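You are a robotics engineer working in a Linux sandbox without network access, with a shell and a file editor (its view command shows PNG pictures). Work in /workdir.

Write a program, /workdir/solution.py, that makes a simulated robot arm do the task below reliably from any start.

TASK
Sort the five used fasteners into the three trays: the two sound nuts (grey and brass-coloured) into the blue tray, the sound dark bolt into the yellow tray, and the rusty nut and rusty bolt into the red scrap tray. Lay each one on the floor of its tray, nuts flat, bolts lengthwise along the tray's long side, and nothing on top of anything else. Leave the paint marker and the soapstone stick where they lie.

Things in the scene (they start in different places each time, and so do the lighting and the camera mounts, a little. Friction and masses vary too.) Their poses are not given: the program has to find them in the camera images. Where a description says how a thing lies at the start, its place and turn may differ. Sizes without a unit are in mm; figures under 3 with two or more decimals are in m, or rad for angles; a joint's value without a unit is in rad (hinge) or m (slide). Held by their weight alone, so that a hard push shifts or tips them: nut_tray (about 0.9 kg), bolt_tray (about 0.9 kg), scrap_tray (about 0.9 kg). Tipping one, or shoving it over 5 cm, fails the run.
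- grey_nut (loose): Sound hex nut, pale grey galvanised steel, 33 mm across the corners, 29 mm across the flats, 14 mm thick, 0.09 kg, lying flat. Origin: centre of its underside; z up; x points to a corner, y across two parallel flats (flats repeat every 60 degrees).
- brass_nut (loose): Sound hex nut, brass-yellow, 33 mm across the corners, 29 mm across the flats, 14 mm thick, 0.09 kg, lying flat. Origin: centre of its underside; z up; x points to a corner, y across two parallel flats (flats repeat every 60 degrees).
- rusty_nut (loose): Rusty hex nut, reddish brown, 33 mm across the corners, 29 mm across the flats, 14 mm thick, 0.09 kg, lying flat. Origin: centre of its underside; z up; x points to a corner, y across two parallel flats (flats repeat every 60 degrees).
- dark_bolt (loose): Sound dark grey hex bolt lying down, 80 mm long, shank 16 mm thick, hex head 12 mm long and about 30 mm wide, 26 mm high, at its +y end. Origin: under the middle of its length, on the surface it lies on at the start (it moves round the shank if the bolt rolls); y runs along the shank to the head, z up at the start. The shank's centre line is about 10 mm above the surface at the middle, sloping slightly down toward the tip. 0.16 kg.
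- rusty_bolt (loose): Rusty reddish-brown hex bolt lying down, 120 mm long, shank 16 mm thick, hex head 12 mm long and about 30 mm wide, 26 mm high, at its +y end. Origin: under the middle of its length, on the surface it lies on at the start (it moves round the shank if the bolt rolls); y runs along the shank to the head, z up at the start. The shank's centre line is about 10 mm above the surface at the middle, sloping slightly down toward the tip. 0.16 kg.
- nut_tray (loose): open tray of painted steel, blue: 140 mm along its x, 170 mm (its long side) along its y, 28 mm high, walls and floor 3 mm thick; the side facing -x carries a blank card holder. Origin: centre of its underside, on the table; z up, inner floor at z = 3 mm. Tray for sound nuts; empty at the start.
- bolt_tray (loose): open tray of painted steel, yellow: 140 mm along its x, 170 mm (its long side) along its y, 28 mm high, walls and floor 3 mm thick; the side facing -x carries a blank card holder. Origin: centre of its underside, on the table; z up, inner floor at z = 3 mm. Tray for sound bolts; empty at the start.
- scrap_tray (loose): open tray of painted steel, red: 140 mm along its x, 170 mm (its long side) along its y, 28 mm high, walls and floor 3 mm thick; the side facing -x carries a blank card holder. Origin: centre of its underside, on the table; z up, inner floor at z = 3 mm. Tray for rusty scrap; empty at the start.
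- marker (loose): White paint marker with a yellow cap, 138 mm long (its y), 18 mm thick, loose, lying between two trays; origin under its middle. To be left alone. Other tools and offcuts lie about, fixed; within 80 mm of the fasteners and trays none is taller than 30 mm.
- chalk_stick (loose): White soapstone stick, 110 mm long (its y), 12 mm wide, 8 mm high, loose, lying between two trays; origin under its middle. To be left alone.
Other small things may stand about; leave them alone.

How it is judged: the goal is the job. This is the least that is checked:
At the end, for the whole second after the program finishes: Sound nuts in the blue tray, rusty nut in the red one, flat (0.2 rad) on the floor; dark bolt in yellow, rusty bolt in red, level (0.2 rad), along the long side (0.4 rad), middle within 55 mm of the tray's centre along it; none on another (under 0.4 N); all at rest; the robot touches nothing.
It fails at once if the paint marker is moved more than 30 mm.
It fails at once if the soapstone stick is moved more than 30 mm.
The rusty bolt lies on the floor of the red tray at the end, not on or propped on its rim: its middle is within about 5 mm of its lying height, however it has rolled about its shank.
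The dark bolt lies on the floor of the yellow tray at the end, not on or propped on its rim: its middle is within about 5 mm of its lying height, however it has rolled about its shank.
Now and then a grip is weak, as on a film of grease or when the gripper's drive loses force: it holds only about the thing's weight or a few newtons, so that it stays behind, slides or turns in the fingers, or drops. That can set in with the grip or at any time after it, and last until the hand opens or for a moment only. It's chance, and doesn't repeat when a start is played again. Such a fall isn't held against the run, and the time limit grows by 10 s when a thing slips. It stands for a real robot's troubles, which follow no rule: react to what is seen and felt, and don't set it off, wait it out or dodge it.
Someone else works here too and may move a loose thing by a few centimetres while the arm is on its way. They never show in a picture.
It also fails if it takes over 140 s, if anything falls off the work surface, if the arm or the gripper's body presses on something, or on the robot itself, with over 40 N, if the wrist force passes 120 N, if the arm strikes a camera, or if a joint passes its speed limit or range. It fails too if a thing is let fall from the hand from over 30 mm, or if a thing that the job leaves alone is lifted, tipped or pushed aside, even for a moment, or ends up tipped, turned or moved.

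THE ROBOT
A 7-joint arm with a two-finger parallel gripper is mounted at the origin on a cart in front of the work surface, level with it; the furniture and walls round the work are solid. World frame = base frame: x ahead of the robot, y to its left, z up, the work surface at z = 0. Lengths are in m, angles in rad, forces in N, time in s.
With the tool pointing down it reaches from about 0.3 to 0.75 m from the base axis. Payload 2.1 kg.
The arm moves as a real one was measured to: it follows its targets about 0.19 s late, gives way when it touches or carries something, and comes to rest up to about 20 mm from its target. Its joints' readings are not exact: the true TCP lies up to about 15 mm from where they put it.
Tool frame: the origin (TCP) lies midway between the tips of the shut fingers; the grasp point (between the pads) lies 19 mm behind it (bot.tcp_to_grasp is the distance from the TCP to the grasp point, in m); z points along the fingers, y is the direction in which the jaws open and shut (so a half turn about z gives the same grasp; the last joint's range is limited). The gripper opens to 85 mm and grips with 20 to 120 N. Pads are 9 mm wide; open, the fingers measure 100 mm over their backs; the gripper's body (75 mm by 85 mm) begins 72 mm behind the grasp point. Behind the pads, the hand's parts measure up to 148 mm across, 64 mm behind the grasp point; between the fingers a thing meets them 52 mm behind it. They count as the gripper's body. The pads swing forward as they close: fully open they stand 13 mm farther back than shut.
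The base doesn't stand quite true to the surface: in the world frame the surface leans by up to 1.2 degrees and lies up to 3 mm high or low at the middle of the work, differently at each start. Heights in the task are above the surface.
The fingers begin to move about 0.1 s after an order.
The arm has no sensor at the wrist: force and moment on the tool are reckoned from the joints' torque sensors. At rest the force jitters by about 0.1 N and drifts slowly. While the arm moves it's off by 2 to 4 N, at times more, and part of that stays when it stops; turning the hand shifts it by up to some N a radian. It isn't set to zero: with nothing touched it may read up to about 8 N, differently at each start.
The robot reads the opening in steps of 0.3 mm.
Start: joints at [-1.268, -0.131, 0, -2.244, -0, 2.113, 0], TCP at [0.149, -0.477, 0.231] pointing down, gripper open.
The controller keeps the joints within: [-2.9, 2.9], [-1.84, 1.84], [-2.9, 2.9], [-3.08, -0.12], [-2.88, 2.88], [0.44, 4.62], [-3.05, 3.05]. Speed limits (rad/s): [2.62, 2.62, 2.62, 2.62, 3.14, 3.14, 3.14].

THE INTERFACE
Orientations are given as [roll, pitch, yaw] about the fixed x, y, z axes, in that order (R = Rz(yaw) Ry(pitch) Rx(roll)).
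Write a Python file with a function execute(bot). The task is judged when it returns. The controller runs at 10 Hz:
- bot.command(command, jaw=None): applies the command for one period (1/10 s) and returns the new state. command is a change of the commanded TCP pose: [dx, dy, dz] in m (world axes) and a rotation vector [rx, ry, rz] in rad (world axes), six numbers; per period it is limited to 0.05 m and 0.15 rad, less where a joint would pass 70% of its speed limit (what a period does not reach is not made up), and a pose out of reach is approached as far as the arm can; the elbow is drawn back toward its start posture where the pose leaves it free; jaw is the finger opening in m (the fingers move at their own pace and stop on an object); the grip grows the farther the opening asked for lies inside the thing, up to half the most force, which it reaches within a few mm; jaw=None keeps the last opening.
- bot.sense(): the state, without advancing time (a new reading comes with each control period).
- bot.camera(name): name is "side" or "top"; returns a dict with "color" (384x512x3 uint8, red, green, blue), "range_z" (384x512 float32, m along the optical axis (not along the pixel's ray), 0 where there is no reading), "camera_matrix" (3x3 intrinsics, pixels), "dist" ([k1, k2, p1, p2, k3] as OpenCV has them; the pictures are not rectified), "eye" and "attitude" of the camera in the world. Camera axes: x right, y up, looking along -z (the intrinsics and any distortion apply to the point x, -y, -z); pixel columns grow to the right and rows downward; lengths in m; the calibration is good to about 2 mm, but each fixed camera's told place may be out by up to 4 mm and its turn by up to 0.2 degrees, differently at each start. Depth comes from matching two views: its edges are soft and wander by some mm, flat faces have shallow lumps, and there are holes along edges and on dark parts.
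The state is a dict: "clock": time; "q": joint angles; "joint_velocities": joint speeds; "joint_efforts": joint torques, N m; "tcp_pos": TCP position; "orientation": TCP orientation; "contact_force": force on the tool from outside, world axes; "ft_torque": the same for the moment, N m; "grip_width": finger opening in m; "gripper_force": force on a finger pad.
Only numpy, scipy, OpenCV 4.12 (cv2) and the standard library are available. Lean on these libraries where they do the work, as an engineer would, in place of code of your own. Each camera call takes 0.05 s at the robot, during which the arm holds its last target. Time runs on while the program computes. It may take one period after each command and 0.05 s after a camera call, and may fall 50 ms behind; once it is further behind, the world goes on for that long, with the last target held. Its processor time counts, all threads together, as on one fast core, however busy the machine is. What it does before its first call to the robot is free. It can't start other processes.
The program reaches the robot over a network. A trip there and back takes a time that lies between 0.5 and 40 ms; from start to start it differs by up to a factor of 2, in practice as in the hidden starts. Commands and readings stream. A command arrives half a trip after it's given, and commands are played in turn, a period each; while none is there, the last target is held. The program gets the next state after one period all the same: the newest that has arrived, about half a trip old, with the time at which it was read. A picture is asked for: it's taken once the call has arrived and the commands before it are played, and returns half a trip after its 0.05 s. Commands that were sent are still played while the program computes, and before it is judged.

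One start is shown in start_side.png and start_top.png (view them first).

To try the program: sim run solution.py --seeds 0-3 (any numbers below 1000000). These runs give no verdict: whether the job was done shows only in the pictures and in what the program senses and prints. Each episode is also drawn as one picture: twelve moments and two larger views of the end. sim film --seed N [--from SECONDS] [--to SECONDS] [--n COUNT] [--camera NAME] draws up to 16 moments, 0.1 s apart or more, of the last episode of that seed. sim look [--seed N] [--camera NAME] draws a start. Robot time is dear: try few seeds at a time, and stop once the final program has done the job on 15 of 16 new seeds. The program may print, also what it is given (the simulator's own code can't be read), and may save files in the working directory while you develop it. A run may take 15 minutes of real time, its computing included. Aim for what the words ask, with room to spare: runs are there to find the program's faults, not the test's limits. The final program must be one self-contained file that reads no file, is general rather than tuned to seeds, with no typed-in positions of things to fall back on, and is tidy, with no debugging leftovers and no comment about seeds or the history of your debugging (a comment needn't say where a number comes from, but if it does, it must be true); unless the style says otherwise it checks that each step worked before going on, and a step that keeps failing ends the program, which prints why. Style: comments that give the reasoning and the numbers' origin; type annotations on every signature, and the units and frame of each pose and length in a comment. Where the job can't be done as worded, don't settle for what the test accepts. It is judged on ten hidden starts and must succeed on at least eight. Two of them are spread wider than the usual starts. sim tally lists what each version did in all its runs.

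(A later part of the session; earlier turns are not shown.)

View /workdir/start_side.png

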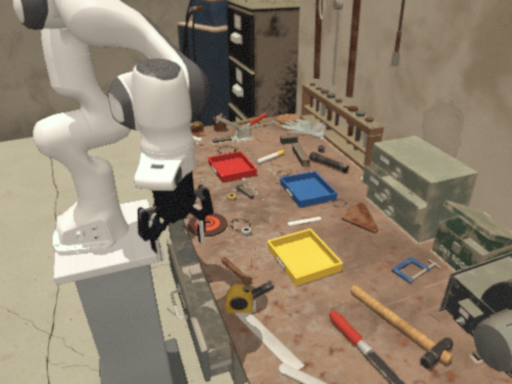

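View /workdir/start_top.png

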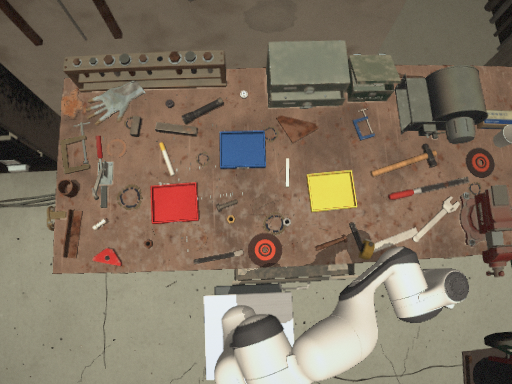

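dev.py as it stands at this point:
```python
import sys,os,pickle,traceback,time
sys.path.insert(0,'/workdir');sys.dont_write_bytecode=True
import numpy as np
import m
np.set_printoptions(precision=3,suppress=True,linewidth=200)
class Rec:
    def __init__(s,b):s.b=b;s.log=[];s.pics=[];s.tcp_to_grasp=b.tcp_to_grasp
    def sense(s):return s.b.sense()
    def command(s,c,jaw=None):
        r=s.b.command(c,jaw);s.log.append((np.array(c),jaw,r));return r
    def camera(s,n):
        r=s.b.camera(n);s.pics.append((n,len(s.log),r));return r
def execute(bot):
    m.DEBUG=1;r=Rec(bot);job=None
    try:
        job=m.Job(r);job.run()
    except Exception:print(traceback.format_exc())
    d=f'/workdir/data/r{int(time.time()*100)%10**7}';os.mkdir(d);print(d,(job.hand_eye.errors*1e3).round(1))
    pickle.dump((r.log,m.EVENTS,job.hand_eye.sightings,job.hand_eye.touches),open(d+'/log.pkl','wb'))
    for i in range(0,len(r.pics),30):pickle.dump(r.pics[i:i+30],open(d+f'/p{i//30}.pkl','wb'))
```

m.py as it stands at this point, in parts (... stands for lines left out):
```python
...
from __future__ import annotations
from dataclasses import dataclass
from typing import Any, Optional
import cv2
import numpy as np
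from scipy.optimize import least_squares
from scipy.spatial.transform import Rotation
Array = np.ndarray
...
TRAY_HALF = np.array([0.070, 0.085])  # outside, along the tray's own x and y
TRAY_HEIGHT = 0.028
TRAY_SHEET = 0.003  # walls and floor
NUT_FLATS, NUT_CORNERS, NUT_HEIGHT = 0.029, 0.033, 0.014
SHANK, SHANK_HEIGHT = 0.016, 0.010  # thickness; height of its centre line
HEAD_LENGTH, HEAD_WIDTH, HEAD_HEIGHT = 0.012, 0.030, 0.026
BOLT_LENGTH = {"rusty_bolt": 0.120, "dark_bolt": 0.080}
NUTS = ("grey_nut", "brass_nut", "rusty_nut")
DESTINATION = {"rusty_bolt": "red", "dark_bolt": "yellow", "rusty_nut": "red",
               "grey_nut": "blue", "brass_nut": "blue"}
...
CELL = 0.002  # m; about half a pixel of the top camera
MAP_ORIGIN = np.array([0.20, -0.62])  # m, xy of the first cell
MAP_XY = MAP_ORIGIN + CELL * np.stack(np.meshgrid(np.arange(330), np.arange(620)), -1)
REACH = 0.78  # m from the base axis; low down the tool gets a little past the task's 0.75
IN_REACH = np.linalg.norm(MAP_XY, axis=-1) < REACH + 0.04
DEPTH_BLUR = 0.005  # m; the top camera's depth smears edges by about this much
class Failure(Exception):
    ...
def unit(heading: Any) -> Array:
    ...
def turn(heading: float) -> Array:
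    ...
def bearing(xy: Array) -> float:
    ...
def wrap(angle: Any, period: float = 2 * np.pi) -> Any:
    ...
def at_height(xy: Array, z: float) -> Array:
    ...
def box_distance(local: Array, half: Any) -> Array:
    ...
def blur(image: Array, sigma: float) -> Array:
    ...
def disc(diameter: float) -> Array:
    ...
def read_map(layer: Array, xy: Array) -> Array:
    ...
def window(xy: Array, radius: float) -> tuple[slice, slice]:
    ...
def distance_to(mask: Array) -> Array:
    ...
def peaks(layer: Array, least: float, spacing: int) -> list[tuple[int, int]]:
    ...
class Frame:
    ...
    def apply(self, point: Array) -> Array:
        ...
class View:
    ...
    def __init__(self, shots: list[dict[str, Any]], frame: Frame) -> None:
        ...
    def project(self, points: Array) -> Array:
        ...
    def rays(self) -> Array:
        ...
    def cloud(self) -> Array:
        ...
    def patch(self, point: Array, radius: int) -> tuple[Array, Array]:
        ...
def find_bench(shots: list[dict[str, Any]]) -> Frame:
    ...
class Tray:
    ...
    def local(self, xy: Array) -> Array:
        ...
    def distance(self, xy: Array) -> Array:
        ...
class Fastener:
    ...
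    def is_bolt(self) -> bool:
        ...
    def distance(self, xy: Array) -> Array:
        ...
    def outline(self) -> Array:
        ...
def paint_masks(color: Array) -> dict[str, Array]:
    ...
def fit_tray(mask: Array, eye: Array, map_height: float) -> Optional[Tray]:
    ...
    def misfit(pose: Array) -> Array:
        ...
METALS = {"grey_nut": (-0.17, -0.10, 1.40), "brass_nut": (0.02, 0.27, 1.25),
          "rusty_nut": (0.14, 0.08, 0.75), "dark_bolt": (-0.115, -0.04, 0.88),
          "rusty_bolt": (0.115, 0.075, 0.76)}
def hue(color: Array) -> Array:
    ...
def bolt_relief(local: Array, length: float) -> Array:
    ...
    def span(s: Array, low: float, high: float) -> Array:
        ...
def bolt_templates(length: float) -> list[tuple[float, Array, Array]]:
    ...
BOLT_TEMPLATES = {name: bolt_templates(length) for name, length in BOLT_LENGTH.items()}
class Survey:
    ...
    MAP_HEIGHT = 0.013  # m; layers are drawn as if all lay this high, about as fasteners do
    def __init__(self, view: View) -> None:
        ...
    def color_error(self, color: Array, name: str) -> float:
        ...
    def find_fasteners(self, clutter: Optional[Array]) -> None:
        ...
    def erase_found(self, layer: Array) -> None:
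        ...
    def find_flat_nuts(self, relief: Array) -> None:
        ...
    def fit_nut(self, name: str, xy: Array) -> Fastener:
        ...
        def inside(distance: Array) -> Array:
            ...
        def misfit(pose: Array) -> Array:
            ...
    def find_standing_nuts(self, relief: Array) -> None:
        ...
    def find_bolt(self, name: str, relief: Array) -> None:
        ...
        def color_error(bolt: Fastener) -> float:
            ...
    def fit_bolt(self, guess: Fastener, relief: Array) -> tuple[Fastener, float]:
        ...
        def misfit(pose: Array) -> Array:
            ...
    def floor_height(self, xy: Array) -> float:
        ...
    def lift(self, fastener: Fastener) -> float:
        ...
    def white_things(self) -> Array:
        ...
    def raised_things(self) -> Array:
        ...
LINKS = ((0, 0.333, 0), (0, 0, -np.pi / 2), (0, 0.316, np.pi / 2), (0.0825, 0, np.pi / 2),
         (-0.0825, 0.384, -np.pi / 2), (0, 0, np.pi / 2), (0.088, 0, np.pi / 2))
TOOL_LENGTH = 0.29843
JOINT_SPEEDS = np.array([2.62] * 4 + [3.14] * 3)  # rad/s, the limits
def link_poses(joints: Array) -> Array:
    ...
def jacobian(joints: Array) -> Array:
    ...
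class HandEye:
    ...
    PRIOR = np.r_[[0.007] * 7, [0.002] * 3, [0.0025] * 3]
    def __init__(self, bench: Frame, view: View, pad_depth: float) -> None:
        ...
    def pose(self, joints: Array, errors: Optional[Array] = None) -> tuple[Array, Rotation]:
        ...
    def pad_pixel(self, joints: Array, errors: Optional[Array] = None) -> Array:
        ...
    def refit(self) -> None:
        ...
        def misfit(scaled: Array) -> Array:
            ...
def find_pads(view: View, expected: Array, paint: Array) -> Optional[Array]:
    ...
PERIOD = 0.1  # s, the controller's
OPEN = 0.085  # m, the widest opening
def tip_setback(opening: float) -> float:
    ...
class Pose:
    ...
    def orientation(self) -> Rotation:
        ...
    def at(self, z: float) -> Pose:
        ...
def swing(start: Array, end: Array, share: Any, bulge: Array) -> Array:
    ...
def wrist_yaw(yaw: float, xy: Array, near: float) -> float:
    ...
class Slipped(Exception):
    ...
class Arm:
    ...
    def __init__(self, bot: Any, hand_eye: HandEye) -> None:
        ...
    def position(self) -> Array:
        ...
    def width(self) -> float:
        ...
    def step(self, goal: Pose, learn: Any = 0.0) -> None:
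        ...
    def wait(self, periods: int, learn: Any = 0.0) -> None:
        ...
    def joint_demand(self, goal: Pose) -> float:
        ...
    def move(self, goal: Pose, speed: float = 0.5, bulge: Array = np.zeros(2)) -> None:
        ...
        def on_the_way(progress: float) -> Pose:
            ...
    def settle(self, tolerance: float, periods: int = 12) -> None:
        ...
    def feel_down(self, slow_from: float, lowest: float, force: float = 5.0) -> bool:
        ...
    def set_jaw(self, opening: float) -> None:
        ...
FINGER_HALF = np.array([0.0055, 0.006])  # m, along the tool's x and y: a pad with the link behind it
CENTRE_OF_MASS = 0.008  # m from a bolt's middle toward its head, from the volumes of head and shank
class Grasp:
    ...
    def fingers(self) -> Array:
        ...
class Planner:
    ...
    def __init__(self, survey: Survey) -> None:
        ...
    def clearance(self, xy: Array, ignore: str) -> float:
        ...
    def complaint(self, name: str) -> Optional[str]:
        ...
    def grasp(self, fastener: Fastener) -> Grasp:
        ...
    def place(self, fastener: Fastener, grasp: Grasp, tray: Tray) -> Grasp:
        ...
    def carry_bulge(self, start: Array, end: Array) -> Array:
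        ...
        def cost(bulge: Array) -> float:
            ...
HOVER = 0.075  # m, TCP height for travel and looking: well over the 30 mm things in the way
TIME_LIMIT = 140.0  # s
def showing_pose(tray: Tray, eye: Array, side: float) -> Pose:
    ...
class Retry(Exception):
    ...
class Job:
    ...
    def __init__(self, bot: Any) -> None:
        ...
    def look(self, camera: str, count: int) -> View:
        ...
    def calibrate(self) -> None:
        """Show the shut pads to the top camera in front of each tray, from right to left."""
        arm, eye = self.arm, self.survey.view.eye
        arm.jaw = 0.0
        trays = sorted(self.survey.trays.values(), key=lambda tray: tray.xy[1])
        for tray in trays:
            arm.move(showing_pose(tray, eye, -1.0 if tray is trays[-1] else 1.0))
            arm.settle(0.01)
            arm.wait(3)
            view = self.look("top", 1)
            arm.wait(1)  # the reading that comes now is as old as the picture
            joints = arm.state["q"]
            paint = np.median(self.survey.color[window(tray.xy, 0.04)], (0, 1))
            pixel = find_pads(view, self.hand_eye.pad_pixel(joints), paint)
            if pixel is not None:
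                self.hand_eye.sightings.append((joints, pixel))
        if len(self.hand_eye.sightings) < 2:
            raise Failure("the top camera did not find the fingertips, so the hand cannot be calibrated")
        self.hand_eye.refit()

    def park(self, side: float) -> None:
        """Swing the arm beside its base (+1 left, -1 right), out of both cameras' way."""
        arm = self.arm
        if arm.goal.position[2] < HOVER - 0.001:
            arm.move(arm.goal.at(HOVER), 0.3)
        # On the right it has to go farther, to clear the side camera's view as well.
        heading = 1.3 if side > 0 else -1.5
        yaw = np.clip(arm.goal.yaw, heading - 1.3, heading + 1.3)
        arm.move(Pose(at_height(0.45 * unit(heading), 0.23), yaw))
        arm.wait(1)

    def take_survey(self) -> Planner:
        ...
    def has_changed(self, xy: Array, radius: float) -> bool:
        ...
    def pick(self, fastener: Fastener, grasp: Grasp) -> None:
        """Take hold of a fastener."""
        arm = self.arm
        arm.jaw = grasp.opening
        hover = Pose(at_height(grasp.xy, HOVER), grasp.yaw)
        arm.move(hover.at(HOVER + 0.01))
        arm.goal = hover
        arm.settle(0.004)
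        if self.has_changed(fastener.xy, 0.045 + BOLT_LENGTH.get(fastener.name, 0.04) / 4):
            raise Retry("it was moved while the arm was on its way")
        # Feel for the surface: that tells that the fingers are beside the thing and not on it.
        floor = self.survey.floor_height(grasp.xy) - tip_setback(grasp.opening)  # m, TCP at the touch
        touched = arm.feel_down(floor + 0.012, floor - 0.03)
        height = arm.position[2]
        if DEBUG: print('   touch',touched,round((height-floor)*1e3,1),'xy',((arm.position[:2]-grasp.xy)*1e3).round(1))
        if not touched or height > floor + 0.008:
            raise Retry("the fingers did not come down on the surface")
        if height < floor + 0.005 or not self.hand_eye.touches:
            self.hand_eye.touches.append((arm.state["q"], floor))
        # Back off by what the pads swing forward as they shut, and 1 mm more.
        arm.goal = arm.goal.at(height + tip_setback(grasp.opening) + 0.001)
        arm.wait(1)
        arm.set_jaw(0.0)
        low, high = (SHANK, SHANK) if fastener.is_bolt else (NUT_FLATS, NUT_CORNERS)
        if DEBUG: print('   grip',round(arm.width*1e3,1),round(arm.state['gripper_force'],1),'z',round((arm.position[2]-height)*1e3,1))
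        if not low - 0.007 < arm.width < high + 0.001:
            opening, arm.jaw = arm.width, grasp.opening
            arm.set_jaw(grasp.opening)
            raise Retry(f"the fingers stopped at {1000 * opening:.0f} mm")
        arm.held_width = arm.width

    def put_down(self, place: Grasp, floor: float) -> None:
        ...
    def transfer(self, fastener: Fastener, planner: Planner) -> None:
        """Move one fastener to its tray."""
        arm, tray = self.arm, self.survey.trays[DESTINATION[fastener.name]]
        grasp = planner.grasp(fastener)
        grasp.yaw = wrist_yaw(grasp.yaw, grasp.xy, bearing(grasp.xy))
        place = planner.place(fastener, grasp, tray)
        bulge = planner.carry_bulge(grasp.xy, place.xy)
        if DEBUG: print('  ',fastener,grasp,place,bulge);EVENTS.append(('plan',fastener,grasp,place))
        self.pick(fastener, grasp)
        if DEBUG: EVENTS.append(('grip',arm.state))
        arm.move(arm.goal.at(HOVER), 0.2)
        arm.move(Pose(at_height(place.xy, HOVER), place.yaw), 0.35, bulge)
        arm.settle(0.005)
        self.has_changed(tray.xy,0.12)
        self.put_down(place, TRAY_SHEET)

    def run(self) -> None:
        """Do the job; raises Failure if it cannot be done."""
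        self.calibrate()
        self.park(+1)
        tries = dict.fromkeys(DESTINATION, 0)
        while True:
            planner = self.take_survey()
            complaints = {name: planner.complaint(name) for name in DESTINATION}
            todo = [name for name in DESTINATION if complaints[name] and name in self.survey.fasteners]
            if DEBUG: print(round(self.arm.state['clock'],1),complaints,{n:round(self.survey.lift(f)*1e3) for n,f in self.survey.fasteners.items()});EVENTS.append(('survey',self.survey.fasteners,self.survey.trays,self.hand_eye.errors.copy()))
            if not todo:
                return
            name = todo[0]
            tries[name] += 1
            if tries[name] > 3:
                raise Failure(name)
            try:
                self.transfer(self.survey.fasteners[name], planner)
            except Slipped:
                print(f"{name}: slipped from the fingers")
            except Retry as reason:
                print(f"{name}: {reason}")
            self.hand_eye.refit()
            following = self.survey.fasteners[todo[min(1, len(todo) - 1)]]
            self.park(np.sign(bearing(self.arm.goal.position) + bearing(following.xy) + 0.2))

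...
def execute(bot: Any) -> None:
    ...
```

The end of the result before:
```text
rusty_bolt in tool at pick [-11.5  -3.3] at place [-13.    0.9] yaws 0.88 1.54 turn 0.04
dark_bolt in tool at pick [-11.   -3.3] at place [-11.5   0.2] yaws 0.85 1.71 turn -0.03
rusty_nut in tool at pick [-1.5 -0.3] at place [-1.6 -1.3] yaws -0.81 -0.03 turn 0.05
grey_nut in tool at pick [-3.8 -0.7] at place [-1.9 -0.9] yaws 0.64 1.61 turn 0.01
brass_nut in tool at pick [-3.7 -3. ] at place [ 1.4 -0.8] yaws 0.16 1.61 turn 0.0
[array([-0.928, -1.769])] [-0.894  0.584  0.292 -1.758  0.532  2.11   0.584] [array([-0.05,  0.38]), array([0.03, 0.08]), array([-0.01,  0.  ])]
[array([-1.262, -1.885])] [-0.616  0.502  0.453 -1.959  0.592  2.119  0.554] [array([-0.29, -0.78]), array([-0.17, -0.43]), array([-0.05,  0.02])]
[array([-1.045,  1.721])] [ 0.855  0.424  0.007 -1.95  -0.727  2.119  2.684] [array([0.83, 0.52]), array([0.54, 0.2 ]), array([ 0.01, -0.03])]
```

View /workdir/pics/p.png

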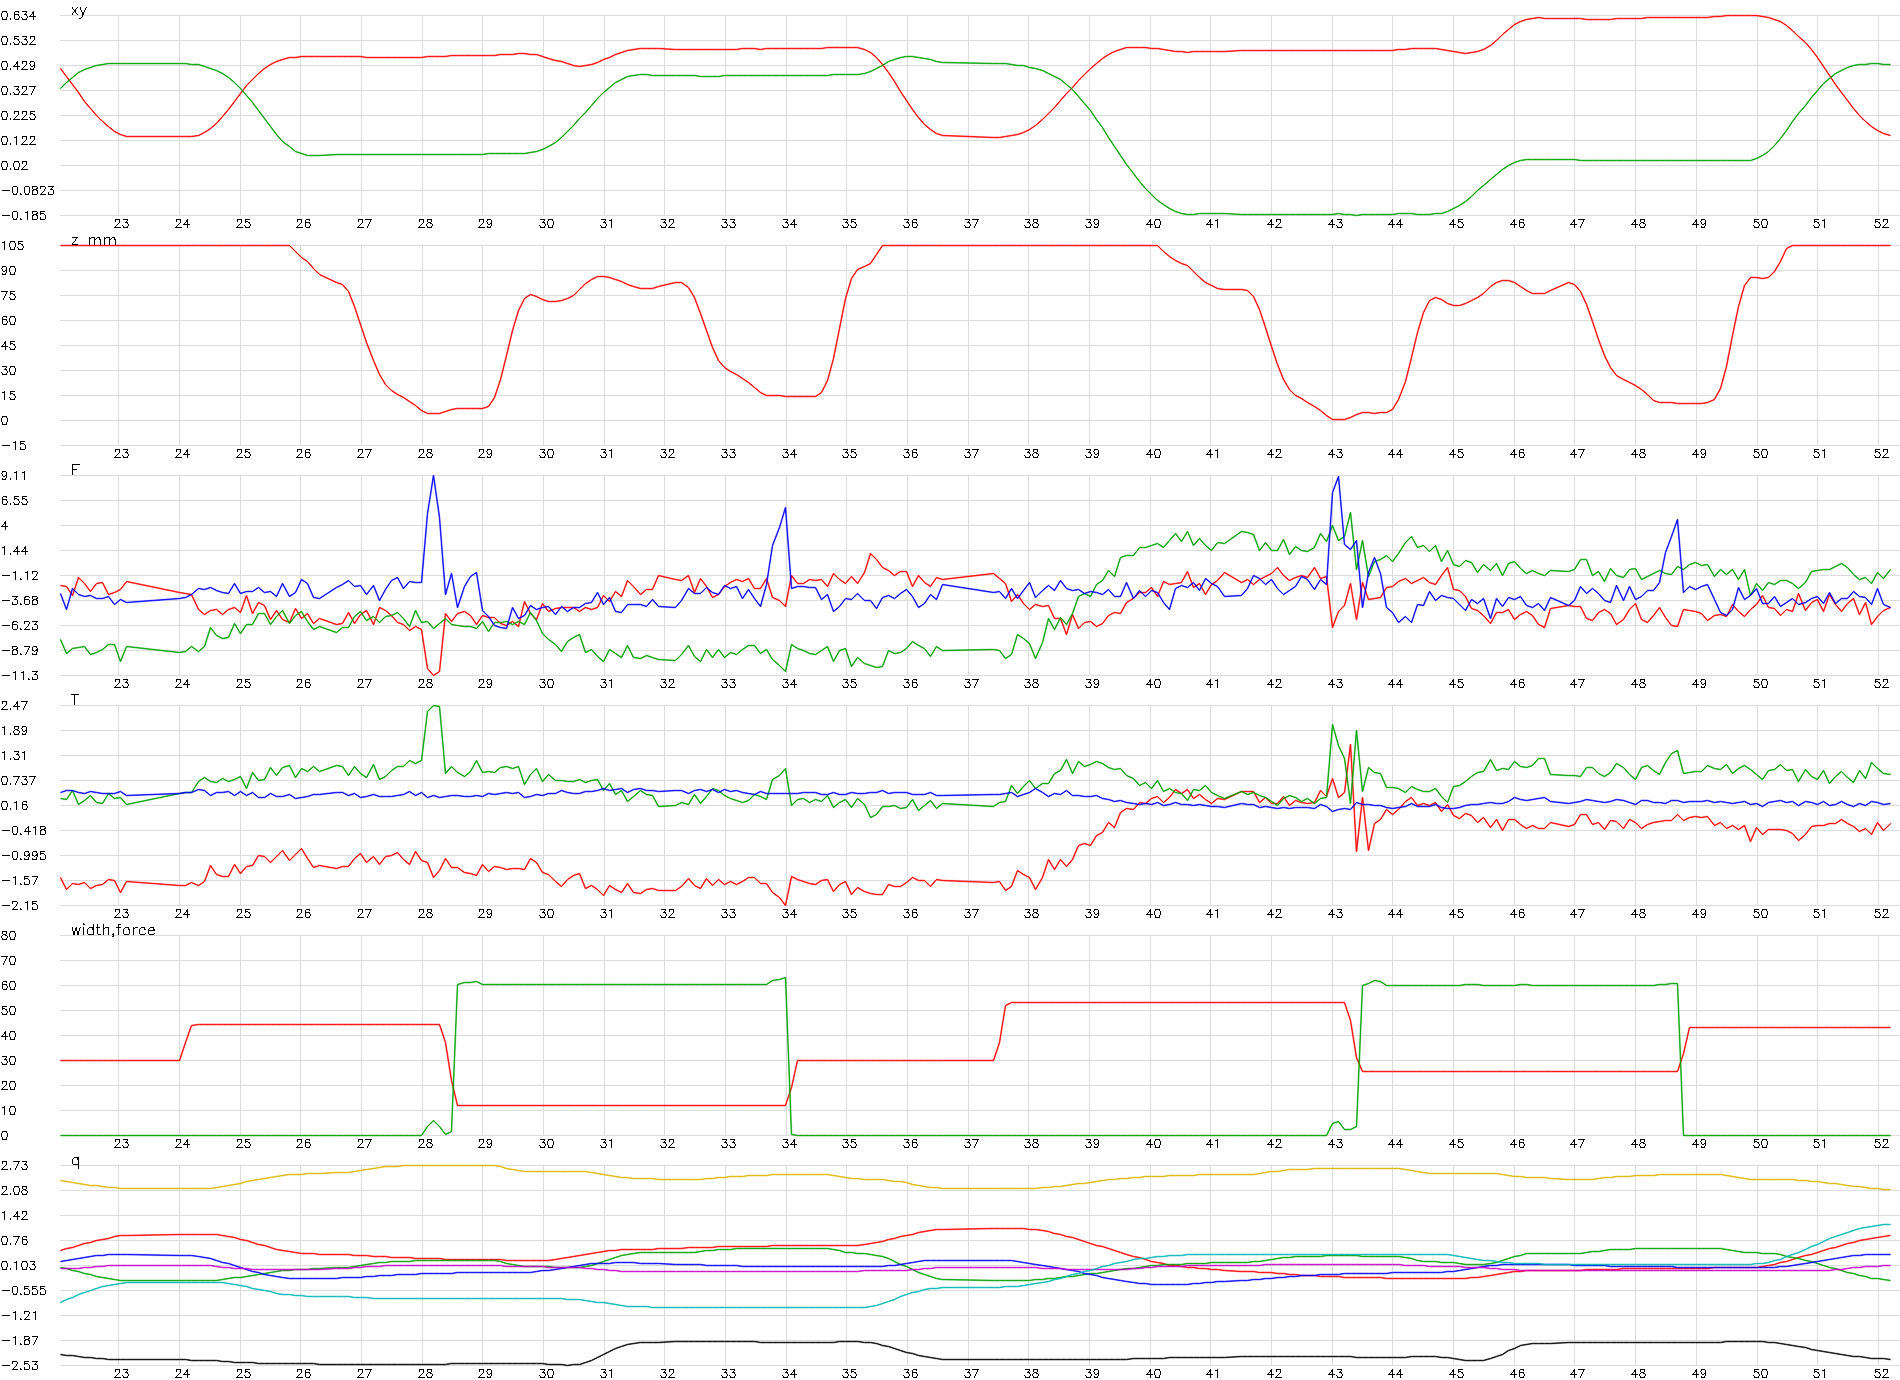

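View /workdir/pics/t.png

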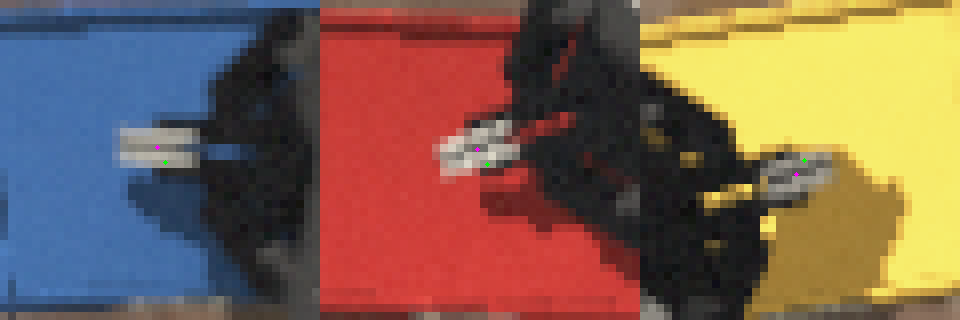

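```bash
cd /workdir; python3 - <<'E'
s=open('m.py').read()
def rep(a,b):
    global s
    assert s.count(a)==1,(s.count(a),a);s=s.replace(a,b)
rep("""+ 0.001)
        arm.wait(1)
""","""+ 0.001)
        arm.settle(0.0015, 7)  # the joints' friction reverses, which shifts the hand by some mm
""")
rep("print(round(self.arm.state['clock'],1),complaints,","print(round(self.arm.state['clock'],1),{k:v for k,v in complaints.items() if v!='is not in its tray'},")
rep("print('  ',fastener,grasp,place,bulge)","print('  ',fastener.name,fastener.xy,'open',round(grasp.opening,3),'clear',round(grasp.clearance,3),round(place.clearance,3),'to',place.xy,bulge)")
rep("'z',round((arm.position[2]-height)*1e3,1))","'z',round((arm.position[2]-height)*1e3,1),'xy',((arm.position[:2]-grasp.xy)*1e3).round(1))")
open('m.py','w').write(s)
E
sim run dev.py --seeds 1-4
```

```text
seed 1: ran (94.01 s, 2.21 s of it while the program computed)
  peaks (forces smoothed over 0.04 s; joint_speed as a share of its limit): {'wrist_N': 15.54, 'joint_speed': 0.6}
  printed:
    area 42 79.17385904037867
    area 47 107.8507830229149
    area 42 81.41225871741064
    10.9 {} {'brass_nut': 0, 'grey_nut': -4, 'rusty_nut': -1, 'rusty_bolt': 5, 'dark_bolt': 2}
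       rusty_bolt [ 0.473 -0.088] open 0.044 clear 0.055 0.022 to [ 0.597 -0.33 ] [-0.04 -0.04]
       change 0.0051 0 0.973973973973974
       touch True 7.6 xy [-2.   0.3]
       grip 12.1 58.7 z 2.9 xy [ 3.8 -0.8]
       change 0.0068 0 0.8442265795206971
       laid True 9.5 xy [ 1.8 -0.5]
    24.6 {'rusty_bolt': None} {'grey_nut': -4, 'brass_nut': 0, 'rusty_nut': -1, 'rusty_bolt': 0, 'dark_bolt': 0}
       dark_bolt [ 0.402 -0.197] open 0.044 clear 0.08 0.04 to [0.585 0.357] [-0.08  0.16]
       change 0.0067 0 0.960960960960961
       touch True 1.4 xy [-0.4  0.3]
       grip 11.9 60.6 z 2.7 xy [ 0.6 -3.2]
       change 0.0097 11 0.7627765064836003
       laid True 1.5 xy [0.7 0.4]
    39.8 {'rusty_bolt': None, 'dark_bolt': None} {'grey_nut': -5, 'brass_nut': -2, 'rusty_nut': -1, 'rusty_bolt': -1, 'dark_bolt': 1}
       rusty_nut [0.462 0.144] open 0.053 clear 0.078 0.015 to [ 0.635 -0.342] [-0.12 -0.12]
       change 0.0075 0 1.0
       touch True 0.4 xy [-1.1 -0.2]
       grip 25.3 60.2 z 4.5 xy [5.3 3.5]
       change 0.008 0 0.9153699153699154
       laid True 0.6 xy [ 2.  -1.5]
    56.8 {'rusty_bolt': None, 'dark_bolt': None, 'rusty_nut': None} {'brass_nut': 1, 'grey_nut': -5, 'rusty_nut': -3, 'rusty_bolt': -2, 'dark_bolt': 0}
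       grey_nut [0.448 0.39 ] open 0.053 clear 0.04 0.032 to [0.705 0.071] [-0.12 -0.16]
       change 0.0108 16 1.0
    grey_nut: it was moved while the arm was on its way
    61.5 {'rusty_bolt': None, 'dark_bolt': None, 'rusty_nut': None} {'grey_nut': -6, 'brass_nut': 0, 'rusty_nut': -3, 'rusty_bolt': -1, 'dark_bolt': -1}
       grey_nut [0.448 0.39 ] open 0.053 clear 0.04 0.032 to [0.705 0.071] [-0.12 -0.16]
       change 0.0077 0 1.0
       touch True 0.3 xy [-0.2  0.2]
       grip 25.3 60.4 z 4.2 xy [1.7 1.2]
       change 0.0152 29 0.8636601992658626
       laid True -0.8 xy [ 1.6 -0.3]
    76.6 {'rusty_bolt': None, 'dark_bolt': None, 'rusty_nut': None, 'grey_nut': None} {'brass_nut': -2, 'grey_nut': -2, 'rusty_nut': -5, 'rusty_bolt': 0, 'dark_bolt': -1}
       brass_nut [0.522 0.025] open 0.053 clear 0.1 0.032 to [ 0.715 -0.   ] [0. 0.]
       change 0.0047 0 0.8087557603686636
       touch True -0.1 xy [0.7 0.6]
       grip 25.3 62.0 z 4.0 xy [3.5 0.6]
       change 0.0119 21 0.8098516949152542
       laid True -0.2 xy [ 1.4 -1.5]
    91.8 {'rusty_bolt': None, 'dark_bolt': None, 'rusty_nut': None, 'grey_nut': None, 'brass_nut': None} {'grey_nut': -4, 'brass_nut': -2, 'rusty_nut': -3, 'rusty_bolt': 0, 'dark_bolt': 0}
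    /workdir/data/r2463350 [ 2.5  9.2 11.   4.6  6.2 11.5  0.   0.9  1.6  0.1 -1.2  0.7 -5.5]
seed 2: ran (96.21 s, 1.8 s of it while the program computed)
  peaks (forces smoothed over 0.04 s; joint_speed as a share of its limit): {'wrist_N': 15.75, 'joint_speed': 0.66}; upsets: ['grey_nut was moved 19 mm at 3.6 s']
  printed:
    area 52 125.6949661441997
    area 47 118.78822404963421
    area 40 57.174579122297324
    10.6 {} {'rusty_nut': 2, 'brass_nut': 0, 'grey_nut': -4, 'rusty_bolt': 1, 'dark_bolt': 0}
       rusty_bolt [0.49  0.049] open 0.044 clear 0.033 0.022 to [0.638 0.048] [0. 0.]
       change 0.0052 0 0.8748451053283767
       touch True -0.7 xy [ 0.1 -0. ]
       grip 12.1 59.2 z 2.9 xy [5.5 0.5]
       change 0.0119 20 0.7570476678626346
       laid True 1.0 xy [ 1.1 -0.3]
    25.8 {'rusty_bolt': None} {'rusty_nut': 3, 'brass_nut': 1, 'grey_nut': -5, 'rusty_bolt': 0, 'dark_bolt': 1}
       dark_bolt [ 0.369 -0.273] open 0.044 clear 0.078 0.04 to [0.499 0.299] [-0.08  0.16]
       change 0.0031 0 1.0
       touch True 0.8 xy [0.6 0.8]
       grip 11.9 60.1 z 2.7 xy [ 3.5 -2.9]
       change 0.0064 0 0.7725729803122878
       laid True 0.6 xy [1.1 0.8]
    41.0 {'rusty_bolt': None, 'dark_bolt': None} {'rusty_nut': 3, 'grey_nut': -4, 'brass_nut': 0, 'rusty_bolt': 0, 'dark_bolt': 1}
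       rusty_nut [0.435 0.11 ] open 0.053 clear 0.073 0.016 to [0.678 0.045] [ 0.   -0.04]
       change 0.0055 0 1.0
       touch True -0.8 xy [-0.3 -0. ]
       grip 25.3 60.6 z 3.9 xy [6.3 0.6]
       change 0.0049 0 0.8649060436769934
       laid True 1.3 xy [1.5 0.4]
    54.9 {'rusty_bolt': None, 'dark_bolt': None, 'rusty_nut': None} {'brass_nut': 0, 'grey_nut': -5, 'rusty_nut': -2, 'rusty_bolt': 0, 'dark_bolt': -1}
       grey_nut [ 0.554 -0.12 ] open 0.053 clear 0.011 0.032 to [ 0.542 -0.329] [ 0.   -0.08]
       change 0.0083 0 1.0
       touch True 1.3 xy [-0.   1.2]
       grip 25.3 60.6 z 4.1 xy [ 4.6 -1.7]
       change 0.0101 11 0.9353898469759534
       laid True 2.2 xy [ 0.6 -0.9]
    72.3 {'rusty_bolt': None, 'dark_bolt': None, 'rusty_nut': None, 'grey_nut': None} {'brass_nut': 1, 'grey_nut': -1, 'rusty_nut': -2, 'rusty_bolt': -1, 'dark_bolt': 0}
       brass_nut [0.309 0.373] open 0.053 clear 0.054 0.032 to [ 0.548 -0.4  ] [-0.16  0.08]
       change 0.0131 19 0.9625850340136054
    brass_nut: it was moved while the arm was on its way
    76.8 {'rusty_bolt': None, 'dark_bolt': None, 'rusty_nut': None, 'grey_nut': None} {'brass_nut': 1, 'grey_nut': -1, 'rusty_nut': -2, 'rusty_bolt': 0, 'dark_bolt': -1}
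       brass_nut [0.309 0.373] open 0.053 clear 0.055 0.032 to [ 0.548 -0.4  ] [-0.16  0.08]
       change 0.0063 0 0.9788732394366197
       touch True -0.8 xy [ 0.1 -0.2]
       grip 25.3 61.2 z 4.1 xy [3.6 4.3]
       change 0.0052 0 0.8508878618341036
       laid True 2.0 xy [ 0.4 -0.6]
    94.0 {'rusty_bolt': None, 'dark_bolt': None, 'rusty_nut': None, 'grey_nut': None, 'brass_nut': None} {'grey_nut': -3, 'brass_nut': -1, 'rusty_nut': -2, 'rusty_bolt': 2, 'dark_bolt': 1}
    /workdir/data/r2468232 [ 1.8  1.8 10.   2.5  9.6  8.9 -0.   0.7 -0.1  0.3  0.5 -1.4  0.3]
seed 3: ran (106.78 s, 2.18 s of it while the program computed)
  peaks (forces smoothed over 0.04 s; joint_speed as a share of its limit): {'wrist_N': 16.33, 'joint_speed': 0.65}; upsets: ['grey_nut was moved 25 mm at 3.2 s']
  printed:
    area 48 103.10298964611479
    area 46 96.89323721317244
    area 46 102.39984991536285
    9.8 {} {'grey_nut': -2, 'brass_nut': 3, 'rusty_nut': -3, 'rusty_bolt': 2, 'dark_bolt': 1}
       rusty_bolt [0.513 0.184] open 0.044 clear 0.035 0.022 to [ 0.435 -0.229] [-0.04  0.12]
       change 0.0116 18 1.0
    rusty_bolt: it was moved while the arm was on its way
    17.1 {} {'grey_nut': 0, 'brass_nut': 4, 'rusty_nut': -2, 'rusty_bolt': 2, 'dark_bolt': 1}
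       rusty_bolt [0.512 0.182] open 0.044 clear 0.035 0.022 to [ 0.435 -0.229] [-0.04  0.12]
       change 0.0067 0 1.0
       touch True 2.5 xy [-0.1 -0.9]
       grip 12.1 59.0 z 2.7 xy [ 3.9 -0.5]
    rusty_bolt: slipped from the fingers
    28.4 {} {'grey_nut': 0, 'brass_nut': 3, 'rusty_nut': -3, 'rusty_bolt': 4, 'dark_bolt': 0}
       rusty_bolt [0.521 0.188] open 0.044 clear 0.028 0.022 to [ 0.435 -0.229] [-0.04  0.12]
       change 0.007 0 0.9692058346839546
       touch True 0.2 xy [-0.3 -1.5]
       grip 12.1 59.1 z 2.8 xy [2.9 0.3]
       change 0.0109 5 0.8403289846851957
       laid True -0.1 xy [ 1.3 -0.7]
    43.7 {'rusty_bolt': None} {'grey_nut': 0, 'brass_nut': 3, 'rusty_nut': -4, 'rusty_bolt': 1, 'dark_bolt': 0}
       dark_bolt [ 0.293 -0.348] open 0.044 clear 0.033 0.04 to [ 0.648 -0.027] [0.04 0.16]
       change 0.0059 0 0.6478087649402391
       touch True -0.5 xy [-0.  -0.1]
       grip 12.1 60.3 z 2.8 xy [ 2.2 -3.9]
       change 0.007 0 0.732090284592738
       laid True 1.1 xy [0.9 0.1]
    58.9 {'rusty_bolt': None, 'dark_bolt': None} {'grey_nut': 0, 'brass_nut': 4, 'rusty_nut': -2, 'rusty_bolt': 1, 'dark_bolt': 2}
       rusty_nut [0.377 0.323] open 0.053 clear 0.083 0.015 to [ 0.473 -0.242] [-0.08 -0.04]
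       change 0.0085 0 1.0
       touch True -0.3 xy [-0.  -0.1]
       grip 25.3 60.1 z 4.7 xy [4.4 3.2]
       change 0.0077 0 0.8933066361556065
       laid True -0.4 xy [ 3.9 -0.7]
    73.7 {'rusty_bolt': None, 'dark_bolt': None, 'rusty_nut': None} {'grey_nut': 0, 'brass_nut': 3, 'rusty_nut': -2, 'rusty_bolt': 1, 'dark_bolt': 3}
       grey_nut [0.427 0.111] open 0.053 clear 0.126 0.032 to [0.565 0.406] [-0.04  0.08]
       change 0.0067 0 1.0
       touch True -0.5 xy [0.  0.1]
       grip 25.5 61.2 z 3.9 xy [5.2 2.1]
       change 0.0073 0 0.7385466034755134
       laid True 1.3 xy [0.6 0.2]
    87.9 {'rusty_bolt': None, 'dark_bolt': None, 'rusty_nut': None, 'grey_nut': None} {'brass_nut': 3, 'grey_nut': -6, 'rusty_nut': -1, 'rusty_bolt': 1, 'dark_bolt': 2}
       brass_nut [ 0.42  -0.103] open 0.053 clear 0.035 0.032 to [0.561 0.335] [-0.12  0.16]
       change 0.003 0 0.9233791748526523
       touch True -0.5 xy [0.2 0.1]
       grip 25.5 60.5 z 4.3 xy [ 4.9 -0.5]
       change 0.0068 0 0.6919431279620853
       laid True 1.4 xy [0.5 0.2]
    104.5 {'rusty_bolt': None, 'dark_bolt': None, 'rusty_nut': None, 'grey_nut': None, 'brass_nut': None} {'grey_nut': -6, 'brass_nut': 1, 'rusty_nut': -1, 'rusty_bolt': 0, 'dark_bolt': 2}
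    /workdir/data/r2467400 [ 2.2  4.3  9.2  2.2 10.2  7.1 -0.  -2.6  0.9  0.4 -0.6 -1.9 -0.6]
seed 4: ran (32.82 s, 1.07 s of it while the program computed)
  peaks (forces smoothed over 0.04 s; joint_speed as a share of its limit): {'wrist_N': 17.56, 'joint_speed': 0.6}
  printed:
    area 52 101.87908713820937
    area 42 95.73525328096414
    area 46 89.81396890778643
    10.9 {} {'grey_nut': -3, 'rusty_nut': -2, 'brass_nut': -1, 'rusty_bolt': 1, 'dark_bolt': 1}
       rusty_bolt [ 0.338 -0.253] open 0.044 clear 0.117 0.022 to [0.541 0.24 ] [-0.12  0.12]
       change 0.0061 0 0.9148802017654477
       touch True 12.3 xy [-1.7  0.9]
    rusty_bolt: the fingers did not come down on the surface
    18.6 {} {'grey_nut': -2, 'brass_nut': 0, 'rusty_nut': -2, 'rusty_bolt': 1, 'dark_bolt': 3}
       rusty_bolt [ 0.34  -0.254] open 0.044 clear 0.115 0.022 to [0.541 0.24 ] [-0.12  0.12]
       change 0.0055 0 0.8959899749373433
       touch True 12.5 xy [-2.2  2.8]
    rusty_bolt: the fingers did not come down on the surface
    24.7 {} {'grey_nut': -2, 'brass_nut': 0, 'rusty_nut': -2, 'rusty_bolt': 1, 'dark_bolt': 0}
       rusty_bolt [ 0.34  -0.254] open 0.044 clear 0.117 0.022 to [0.541 0.24 ] [-0.12  0.12]
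       change 0.0049 0 0.859493670886076
       touch True 12.4 xy [-2.4  2.4]
    rusty_bolt: the fingers did not come down on the surface
    30.7 {} {'grey_nut': -1, 'rusty_nut': 0, 'brass_nut': 1, 'rusty_bolt': 0, 'dark_bolt': 1}
    Traceback (most recent call last):
      File "/workdir/dev.py", line 16, in execute
        job=m.Job(r);job.run()
                     ~~~~~~~^^
      File "/workdir/m.py", line 1092, in run
        raise Failure(name)
    m.Failure: rusty_bolt
    
    /workdir/data/r2451769 [ 0.5 -0.2  9.7 -0.4  7.8  7.9  0.  -0.3  2.9  0.1 -3.2 -0.4 -0.4]
seed 1 drawn, picture: /workdir/pics/film_23_1.png
seed 2 drawn, picture: /workdir/pics/film_23_2.png
seed 3 drawn, picture: /workdir/pics/film_23_3.png
seed 4 drawn, picture: /workdir/pics/film_23_4.png
4 run
```

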